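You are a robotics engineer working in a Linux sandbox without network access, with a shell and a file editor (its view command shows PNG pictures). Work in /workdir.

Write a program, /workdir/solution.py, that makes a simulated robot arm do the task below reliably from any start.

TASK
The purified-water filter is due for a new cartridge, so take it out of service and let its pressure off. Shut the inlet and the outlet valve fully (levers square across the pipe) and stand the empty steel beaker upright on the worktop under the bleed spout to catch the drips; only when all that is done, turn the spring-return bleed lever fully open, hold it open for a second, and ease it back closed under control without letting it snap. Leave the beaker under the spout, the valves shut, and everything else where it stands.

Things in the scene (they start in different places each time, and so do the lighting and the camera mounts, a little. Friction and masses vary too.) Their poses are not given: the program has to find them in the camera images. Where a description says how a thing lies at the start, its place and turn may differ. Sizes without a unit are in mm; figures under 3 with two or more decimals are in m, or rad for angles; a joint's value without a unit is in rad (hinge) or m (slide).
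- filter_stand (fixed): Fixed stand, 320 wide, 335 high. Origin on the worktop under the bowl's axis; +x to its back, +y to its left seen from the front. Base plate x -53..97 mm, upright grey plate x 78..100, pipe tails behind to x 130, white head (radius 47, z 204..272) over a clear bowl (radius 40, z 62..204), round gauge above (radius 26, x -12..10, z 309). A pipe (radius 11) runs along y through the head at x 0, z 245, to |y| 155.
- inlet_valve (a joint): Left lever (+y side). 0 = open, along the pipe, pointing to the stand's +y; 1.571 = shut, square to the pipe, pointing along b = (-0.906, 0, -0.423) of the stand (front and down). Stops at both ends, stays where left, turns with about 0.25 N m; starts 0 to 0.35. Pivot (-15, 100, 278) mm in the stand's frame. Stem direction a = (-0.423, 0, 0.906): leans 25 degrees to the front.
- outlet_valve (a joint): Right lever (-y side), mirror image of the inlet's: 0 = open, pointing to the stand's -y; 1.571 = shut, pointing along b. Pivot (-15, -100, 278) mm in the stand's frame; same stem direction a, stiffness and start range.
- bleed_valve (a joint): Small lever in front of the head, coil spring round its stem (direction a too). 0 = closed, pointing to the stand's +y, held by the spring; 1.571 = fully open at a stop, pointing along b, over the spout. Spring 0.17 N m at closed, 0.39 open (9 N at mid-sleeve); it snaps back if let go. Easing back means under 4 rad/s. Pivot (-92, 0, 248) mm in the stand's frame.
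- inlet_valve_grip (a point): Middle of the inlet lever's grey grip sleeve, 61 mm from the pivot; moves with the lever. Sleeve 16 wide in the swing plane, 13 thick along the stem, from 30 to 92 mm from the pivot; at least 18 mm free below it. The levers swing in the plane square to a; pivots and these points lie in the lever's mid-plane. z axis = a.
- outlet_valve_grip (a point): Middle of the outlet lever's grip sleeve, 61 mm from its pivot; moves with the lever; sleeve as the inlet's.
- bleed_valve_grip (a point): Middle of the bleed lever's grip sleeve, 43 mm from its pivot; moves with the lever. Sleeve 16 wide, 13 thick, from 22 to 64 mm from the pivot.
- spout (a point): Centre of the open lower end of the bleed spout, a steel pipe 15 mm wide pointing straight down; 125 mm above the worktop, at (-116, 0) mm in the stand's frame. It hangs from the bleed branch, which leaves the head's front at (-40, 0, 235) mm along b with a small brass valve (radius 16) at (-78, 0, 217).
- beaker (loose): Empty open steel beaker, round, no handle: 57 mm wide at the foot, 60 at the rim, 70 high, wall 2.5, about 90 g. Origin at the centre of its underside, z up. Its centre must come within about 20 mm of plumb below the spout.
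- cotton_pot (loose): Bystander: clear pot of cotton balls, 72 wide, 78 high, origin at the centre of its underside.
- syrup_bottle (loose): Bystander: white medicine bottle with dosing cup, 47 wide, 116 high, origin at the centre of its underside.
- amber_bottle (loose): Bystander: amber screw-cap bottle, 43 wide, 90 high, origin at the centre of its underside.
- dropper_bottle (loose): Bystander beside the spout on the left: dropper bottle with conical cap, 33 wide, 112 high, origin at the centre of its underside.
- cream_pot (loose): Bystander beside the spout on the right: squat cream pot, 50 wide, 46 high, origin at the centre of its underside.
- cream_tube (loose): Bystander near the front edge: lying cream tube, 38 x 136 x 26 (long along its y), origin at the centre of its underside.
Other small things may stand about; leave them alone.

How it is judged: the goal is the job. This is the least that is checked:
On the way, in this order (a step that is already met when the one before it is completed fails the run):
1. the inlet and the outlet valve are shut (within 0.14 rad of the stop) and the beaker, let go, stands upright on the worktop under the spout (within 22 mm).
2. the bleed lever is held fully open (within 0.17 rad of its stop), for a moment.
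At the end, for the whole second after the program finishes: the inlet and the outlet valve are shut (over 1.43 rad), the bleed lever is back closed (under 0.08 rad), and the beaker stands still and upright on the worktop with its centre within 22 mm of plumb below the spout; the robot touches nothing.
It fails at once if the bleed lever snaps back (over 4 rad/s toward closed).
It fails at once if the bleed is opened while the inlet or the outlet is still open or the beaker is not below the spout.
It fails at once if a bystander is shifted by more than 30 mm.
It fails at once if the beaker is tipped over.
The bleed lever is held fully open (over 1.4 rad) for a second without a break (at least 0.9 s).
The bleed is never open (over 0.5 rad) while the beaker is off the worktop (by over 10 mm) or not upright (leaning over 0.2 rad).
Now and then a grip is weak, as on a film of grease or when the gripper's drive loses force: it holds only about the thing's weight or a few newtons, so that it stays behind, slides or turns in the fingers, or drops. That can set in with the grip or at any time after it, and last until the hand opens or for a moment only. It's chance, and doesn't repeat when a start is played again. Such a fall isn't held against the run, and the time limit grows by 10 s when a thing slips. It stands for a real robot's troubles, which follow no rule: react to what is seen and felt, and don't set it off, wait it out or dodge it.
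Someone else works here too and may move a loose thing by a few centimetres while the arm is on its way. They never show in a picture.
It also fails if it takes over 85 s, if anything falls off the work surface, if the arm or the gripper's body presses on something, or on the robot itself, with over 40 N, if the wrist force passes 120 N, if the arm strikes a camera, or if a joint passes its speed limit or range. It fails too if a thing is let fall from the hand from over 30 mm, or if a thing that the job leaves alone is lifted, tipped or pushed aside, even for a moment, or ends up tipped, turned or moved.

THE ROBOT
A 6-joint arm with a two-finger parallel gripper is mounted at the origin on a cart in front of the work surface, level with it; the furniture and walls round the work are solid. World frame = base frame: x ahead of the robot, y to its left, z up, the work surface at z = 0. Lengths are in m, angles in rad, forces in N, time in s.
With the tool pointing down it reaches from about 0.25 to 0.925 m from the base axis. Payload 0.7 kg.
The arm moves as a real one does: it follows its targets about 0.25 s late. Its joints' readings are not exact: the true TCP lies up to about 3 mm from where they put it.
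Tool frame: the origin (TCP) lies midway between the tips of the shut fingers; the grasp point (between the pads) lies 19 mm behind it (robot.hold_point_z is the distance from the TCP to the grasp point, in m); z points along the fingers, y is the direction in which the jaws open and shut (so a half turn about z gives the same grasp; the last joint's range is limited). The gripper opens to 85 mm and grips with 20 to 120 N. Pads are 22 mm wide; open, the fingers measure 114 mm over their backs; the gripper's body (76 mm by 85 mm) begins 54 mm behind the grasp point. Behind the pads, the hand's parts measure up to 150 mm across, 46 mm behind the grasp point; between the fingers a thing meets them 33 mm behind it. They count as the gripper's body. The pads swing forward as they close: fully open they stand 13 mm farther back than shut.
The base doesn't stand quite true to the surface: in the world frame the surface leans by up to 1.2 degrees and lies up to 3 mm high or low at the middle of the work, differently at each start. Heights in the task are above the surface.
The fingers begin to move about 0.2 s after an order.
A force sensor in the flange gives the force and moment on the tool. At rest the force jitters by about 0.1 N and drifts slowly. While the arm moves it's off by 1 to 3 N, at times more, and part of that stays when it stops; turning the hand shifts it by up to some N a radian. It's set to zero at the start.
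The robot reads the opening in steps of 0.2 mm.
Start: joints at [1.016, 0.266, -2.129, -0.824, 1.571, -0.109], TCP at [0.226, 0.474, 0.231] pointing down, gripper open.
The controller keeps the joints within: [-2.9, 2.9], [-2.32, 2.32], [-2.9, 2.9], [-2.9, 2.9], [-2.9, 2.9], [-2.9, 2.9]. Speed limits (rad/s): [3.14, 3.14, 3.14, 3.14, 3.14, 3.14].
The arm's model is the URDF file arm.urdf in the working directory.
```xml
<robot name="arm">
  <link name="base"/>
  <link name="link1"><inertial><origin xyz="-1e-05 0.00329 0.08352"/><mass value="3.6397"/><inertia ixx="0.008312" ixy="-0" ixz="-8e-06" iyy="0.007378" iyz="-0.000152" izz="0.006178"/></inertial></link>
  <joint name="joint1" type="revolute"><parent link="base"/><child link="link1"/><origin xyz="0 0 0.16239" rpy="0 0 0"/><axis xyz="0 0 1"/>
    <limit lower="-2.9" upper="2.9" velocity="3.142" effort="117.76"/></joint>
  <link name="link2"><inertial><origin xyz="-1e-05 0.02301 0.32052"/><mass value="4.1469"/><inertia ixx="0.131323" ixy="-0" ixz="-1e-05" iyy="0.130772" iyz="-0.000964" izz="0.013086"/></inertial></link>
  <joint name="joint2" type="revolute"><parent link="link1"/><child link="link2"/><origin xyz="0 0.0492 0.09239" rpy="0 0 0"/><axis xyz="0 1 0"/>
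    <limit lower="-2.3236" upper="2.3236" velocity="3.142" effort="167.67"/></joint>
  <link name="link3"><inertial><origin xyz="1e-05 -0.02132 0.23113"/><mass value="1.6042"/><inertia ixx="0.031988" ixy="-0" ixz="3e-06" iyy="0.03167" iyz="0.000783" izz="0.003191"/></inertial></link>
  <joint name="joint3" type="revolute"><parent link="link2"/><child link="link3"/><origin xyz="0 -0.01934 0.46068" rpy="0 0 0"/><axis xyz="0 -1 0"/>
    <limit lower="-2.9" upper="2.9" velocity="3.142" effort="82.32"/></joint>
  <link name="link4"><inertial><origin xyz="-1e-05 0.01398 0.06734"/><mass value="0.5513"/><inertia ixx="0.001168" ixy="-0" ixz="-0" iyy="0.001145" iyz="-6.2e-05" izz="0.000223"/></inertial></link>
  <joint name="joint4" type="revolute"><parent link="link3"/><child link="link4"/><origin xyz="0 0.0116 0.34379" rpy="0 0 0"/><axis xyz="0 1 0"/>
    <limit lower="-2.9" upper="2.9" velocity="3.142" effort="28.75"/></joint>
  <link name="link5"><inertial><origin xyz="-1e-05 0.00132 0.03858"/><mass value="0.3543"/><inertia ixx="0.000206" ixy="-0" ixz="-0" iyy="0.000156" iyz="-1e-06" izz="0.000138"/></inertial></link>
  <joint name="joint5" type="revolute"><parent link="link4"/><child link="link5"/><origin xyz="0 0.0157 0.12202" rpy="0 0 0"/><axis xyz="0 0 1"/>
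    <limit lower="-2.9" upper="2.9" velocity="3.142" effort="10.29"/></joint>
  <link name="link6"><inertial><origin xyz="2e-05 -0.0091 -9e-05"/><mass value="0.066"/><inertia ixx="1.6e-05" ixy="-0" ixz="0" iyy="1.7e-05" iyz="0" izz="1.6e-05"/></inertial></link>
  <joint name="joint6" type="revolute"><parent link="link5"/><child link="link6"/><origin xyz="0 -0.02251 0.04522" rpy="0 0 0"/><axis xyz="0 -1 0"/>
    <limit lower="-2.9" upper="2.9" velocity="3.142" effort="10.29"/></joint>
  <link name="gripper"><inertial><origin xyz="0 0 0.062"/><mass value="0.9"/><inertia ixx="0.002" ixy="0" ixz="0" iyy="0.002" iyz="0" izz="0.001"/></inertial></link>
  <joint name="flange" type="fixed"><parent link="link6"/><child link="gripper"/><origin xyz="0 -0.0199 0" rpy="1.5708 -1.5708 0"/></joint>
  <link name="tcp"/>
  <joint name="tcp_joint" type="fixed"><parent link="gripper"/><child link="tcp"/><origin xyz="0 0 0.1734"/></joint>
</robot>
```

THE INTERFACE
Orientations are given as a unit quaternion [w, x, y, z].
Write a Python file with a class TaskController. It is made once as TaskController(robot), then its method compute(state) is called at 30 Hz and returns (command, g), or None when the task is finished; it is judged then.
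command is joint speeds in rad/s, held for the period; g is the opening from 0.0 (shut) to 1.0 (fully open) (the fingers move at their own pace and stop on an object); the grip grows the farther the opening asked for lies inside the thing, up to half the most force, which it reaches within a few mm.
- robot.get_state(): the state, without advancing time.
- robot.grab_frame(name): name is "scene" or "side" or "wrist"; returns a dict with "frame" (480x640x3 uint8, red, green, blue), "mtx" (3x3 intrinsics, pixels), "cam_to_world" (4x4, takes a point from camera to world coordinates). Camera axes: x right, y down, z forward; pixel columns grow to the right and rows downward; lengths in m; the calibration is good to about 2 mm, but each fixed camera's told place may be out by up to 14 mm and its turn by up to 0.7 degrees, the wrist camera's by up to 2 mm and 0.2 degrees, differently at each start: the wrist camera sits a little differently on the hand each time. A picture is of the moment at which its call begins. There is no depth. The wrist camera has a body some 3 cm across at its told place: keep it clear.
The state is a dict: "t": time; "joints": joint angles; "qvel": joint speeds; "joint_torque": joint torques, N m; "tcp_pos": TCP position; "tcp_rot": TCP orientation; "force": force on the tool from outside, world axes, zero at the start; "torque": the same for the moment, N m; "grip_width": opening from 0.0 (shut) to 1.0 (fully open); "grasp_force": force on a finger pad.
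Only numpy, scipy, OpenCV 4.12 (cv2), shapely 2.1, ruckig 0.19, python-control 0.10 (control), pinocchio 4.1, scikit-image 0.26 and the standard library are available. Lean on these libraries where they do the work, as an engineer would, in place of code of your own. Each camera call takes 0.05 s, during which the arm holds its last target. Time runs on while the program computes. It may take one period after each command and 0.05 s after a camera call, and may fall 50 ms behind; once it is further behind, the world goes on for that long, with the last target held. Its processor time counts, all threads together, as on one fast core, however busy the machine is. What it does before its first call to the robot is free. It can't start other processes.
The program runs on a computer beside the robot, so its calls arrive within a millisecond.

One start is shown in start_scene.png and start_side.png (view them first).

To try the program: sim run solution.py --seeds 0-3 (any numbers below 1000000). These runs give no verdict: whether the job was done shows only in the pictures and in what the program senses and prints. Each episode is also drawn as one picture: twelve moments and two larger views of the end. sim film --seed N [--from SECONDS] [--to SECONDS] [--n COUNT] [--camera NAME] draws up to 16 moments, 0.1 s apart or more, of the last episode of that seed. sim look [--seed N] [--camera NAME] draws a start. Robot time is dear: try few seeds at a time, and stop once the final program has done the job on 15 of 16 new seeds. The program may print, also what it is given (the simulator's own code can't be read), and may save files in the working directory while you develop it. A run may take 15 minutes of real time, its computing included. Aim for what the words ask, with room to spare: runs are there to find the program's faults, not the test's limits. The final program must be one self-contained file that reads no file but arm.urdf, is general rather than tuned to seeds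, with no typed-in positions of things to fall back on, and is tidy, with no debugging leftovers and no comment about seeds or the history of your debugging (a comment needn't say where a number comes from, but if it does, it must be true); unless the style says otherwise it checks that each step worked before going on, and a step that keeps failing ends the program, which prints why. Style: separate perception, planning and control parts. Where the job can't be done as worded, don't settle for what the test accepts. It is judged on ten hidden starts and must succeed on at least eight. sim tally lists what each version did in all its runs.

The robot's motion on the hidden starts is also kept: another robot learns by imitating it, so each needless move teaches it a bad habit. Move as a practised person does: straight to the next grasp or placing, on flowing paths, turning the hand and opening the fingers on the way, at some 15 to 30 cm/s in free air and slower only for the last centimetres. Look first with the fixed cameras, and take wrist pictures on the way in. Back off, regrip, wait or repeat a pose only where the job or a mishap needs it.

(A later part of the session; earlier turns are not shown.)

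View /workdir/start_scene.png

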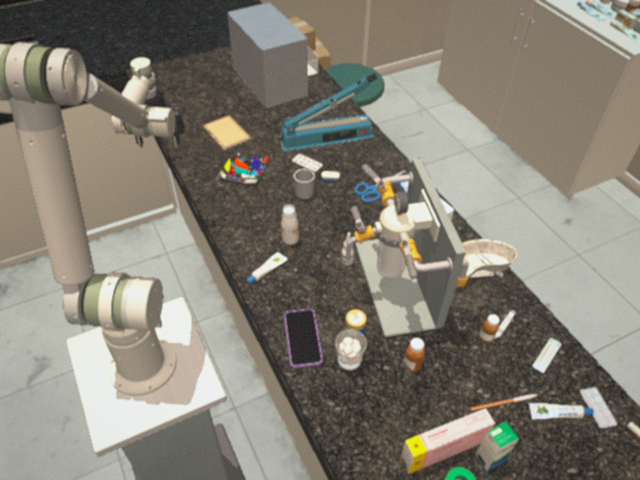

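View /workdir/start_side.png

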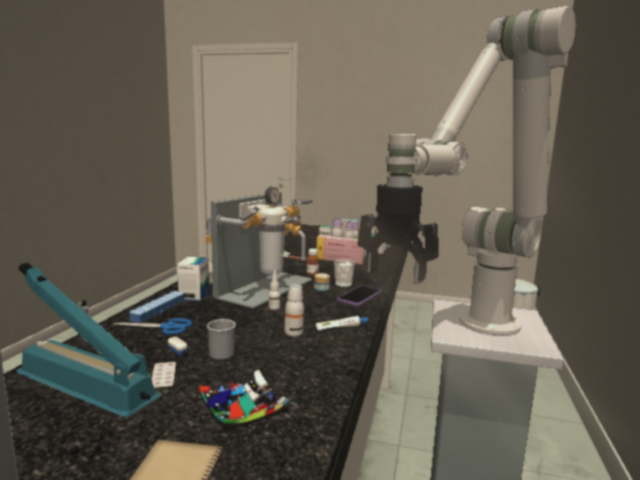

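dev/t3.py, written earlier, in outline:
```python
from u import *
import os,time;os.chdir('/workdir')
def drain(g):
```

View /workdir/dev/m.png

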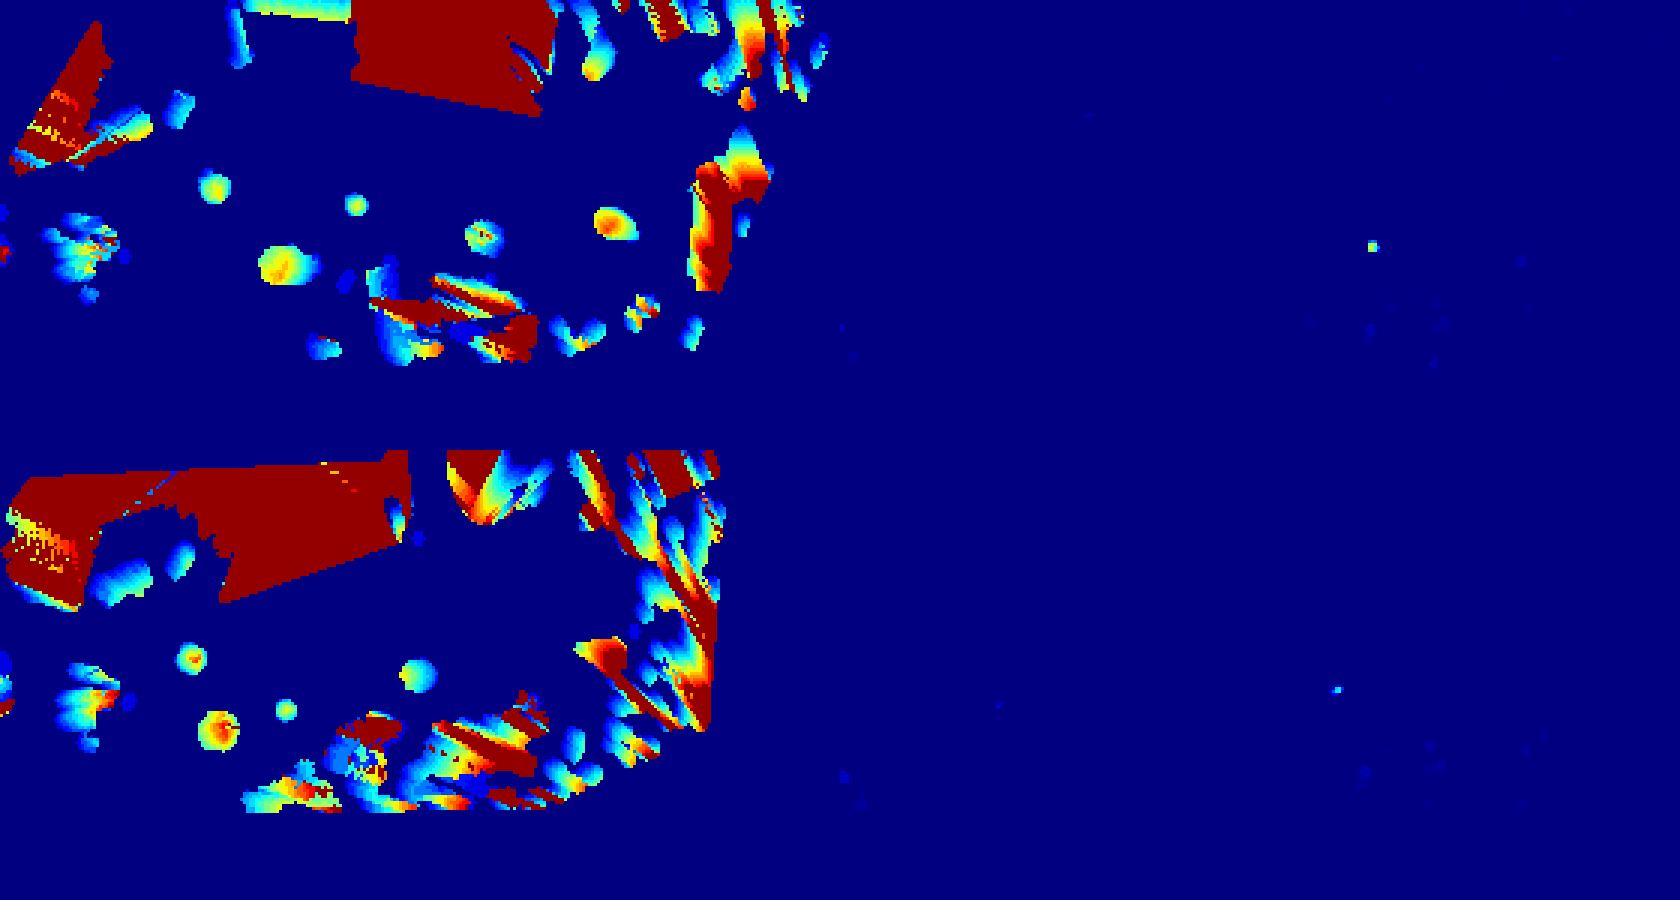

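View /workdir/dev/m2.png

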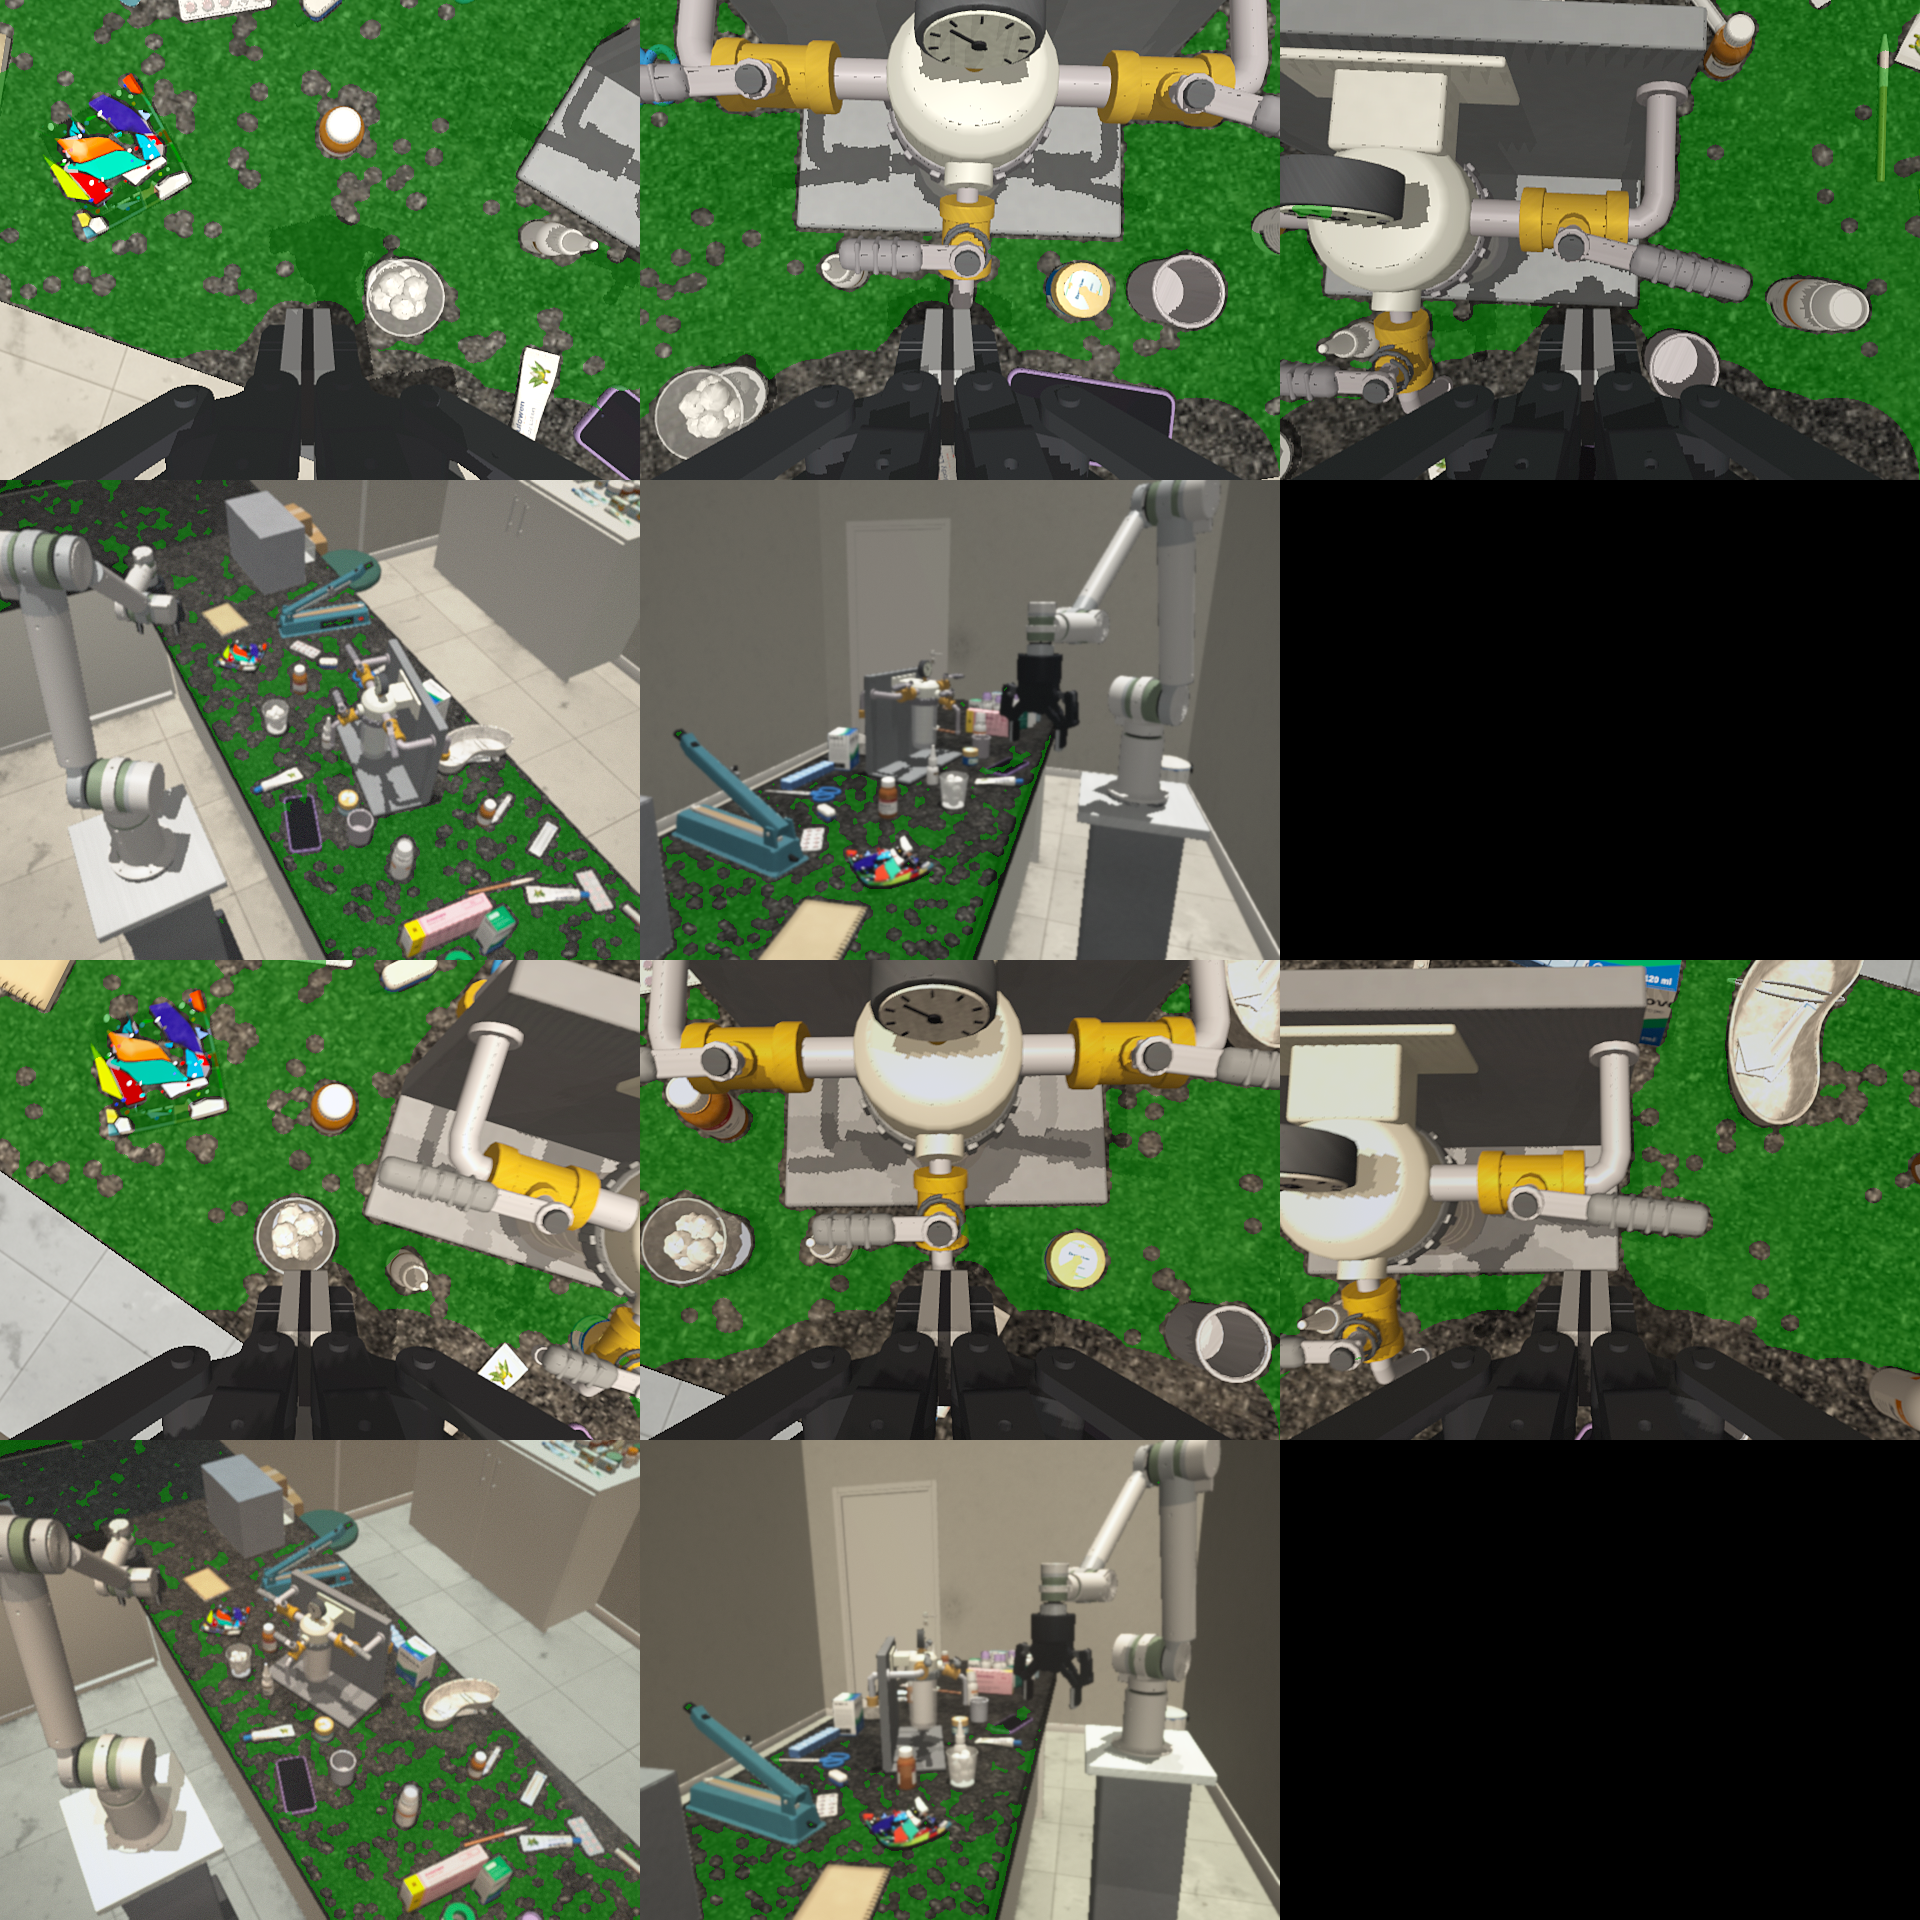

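```bash
cd /workdir/dev; cat > t4.py <<'E'
from t3 import *
ims=[]
for s,b,idx in ((3,[.489,-.19,0],(12,13,14,15,19,20)),(3,[.468,-.176,0],(22,23,24,25,27)),(8,[.49,-.135,0],(13,14,21,22,23,24,25,27))):
    d=pickle.load(open(f'dev/d1/s{s}.pkl','rb'));O=[];D=[];dist=[]
    for i in idx:
        v=View('wrist',d['w'][i],d['w'][i]['st']);c=fit_beaker(v,np.array(b),.05)
        if c is None: continue
        c=c+[0,0,.07];O.append(v.camera.origin);D.append(c-O[-1])
        if len(ims)<12 and i%2: ims.append(v.rectify(v.image,c-[.05,.05,0],EX*.0002,EY*.0002,(500,500))[...,::-1])
    O=np.array(O);D=np.array(D)
    r=least_squares(lambda p:(O+p[3]*D-p[:3]).ravel(),[*b,1]);print(r.x,r.x[3]*28.75,abs(r.fun).max())
cv2.imwrite('dev/m.png',np.vstack([np.hstack(ims[:4]),np.hstack(ims[-4:])]))
E
python3 t4.py
```

View /workdir/dev/m.png

```text
[ 0.4869 -0.1935  0.0665  1.0467] 30.093164427704405 0.002692718703881533
[ 0.4727 -0.1725  0.0629  1.056 ] 30.359720983680987 0.00039088857932292886
[ 0.4926 -0.1353  0.0661  1.0588] 30.440652165673075 0.003281990191549247
```

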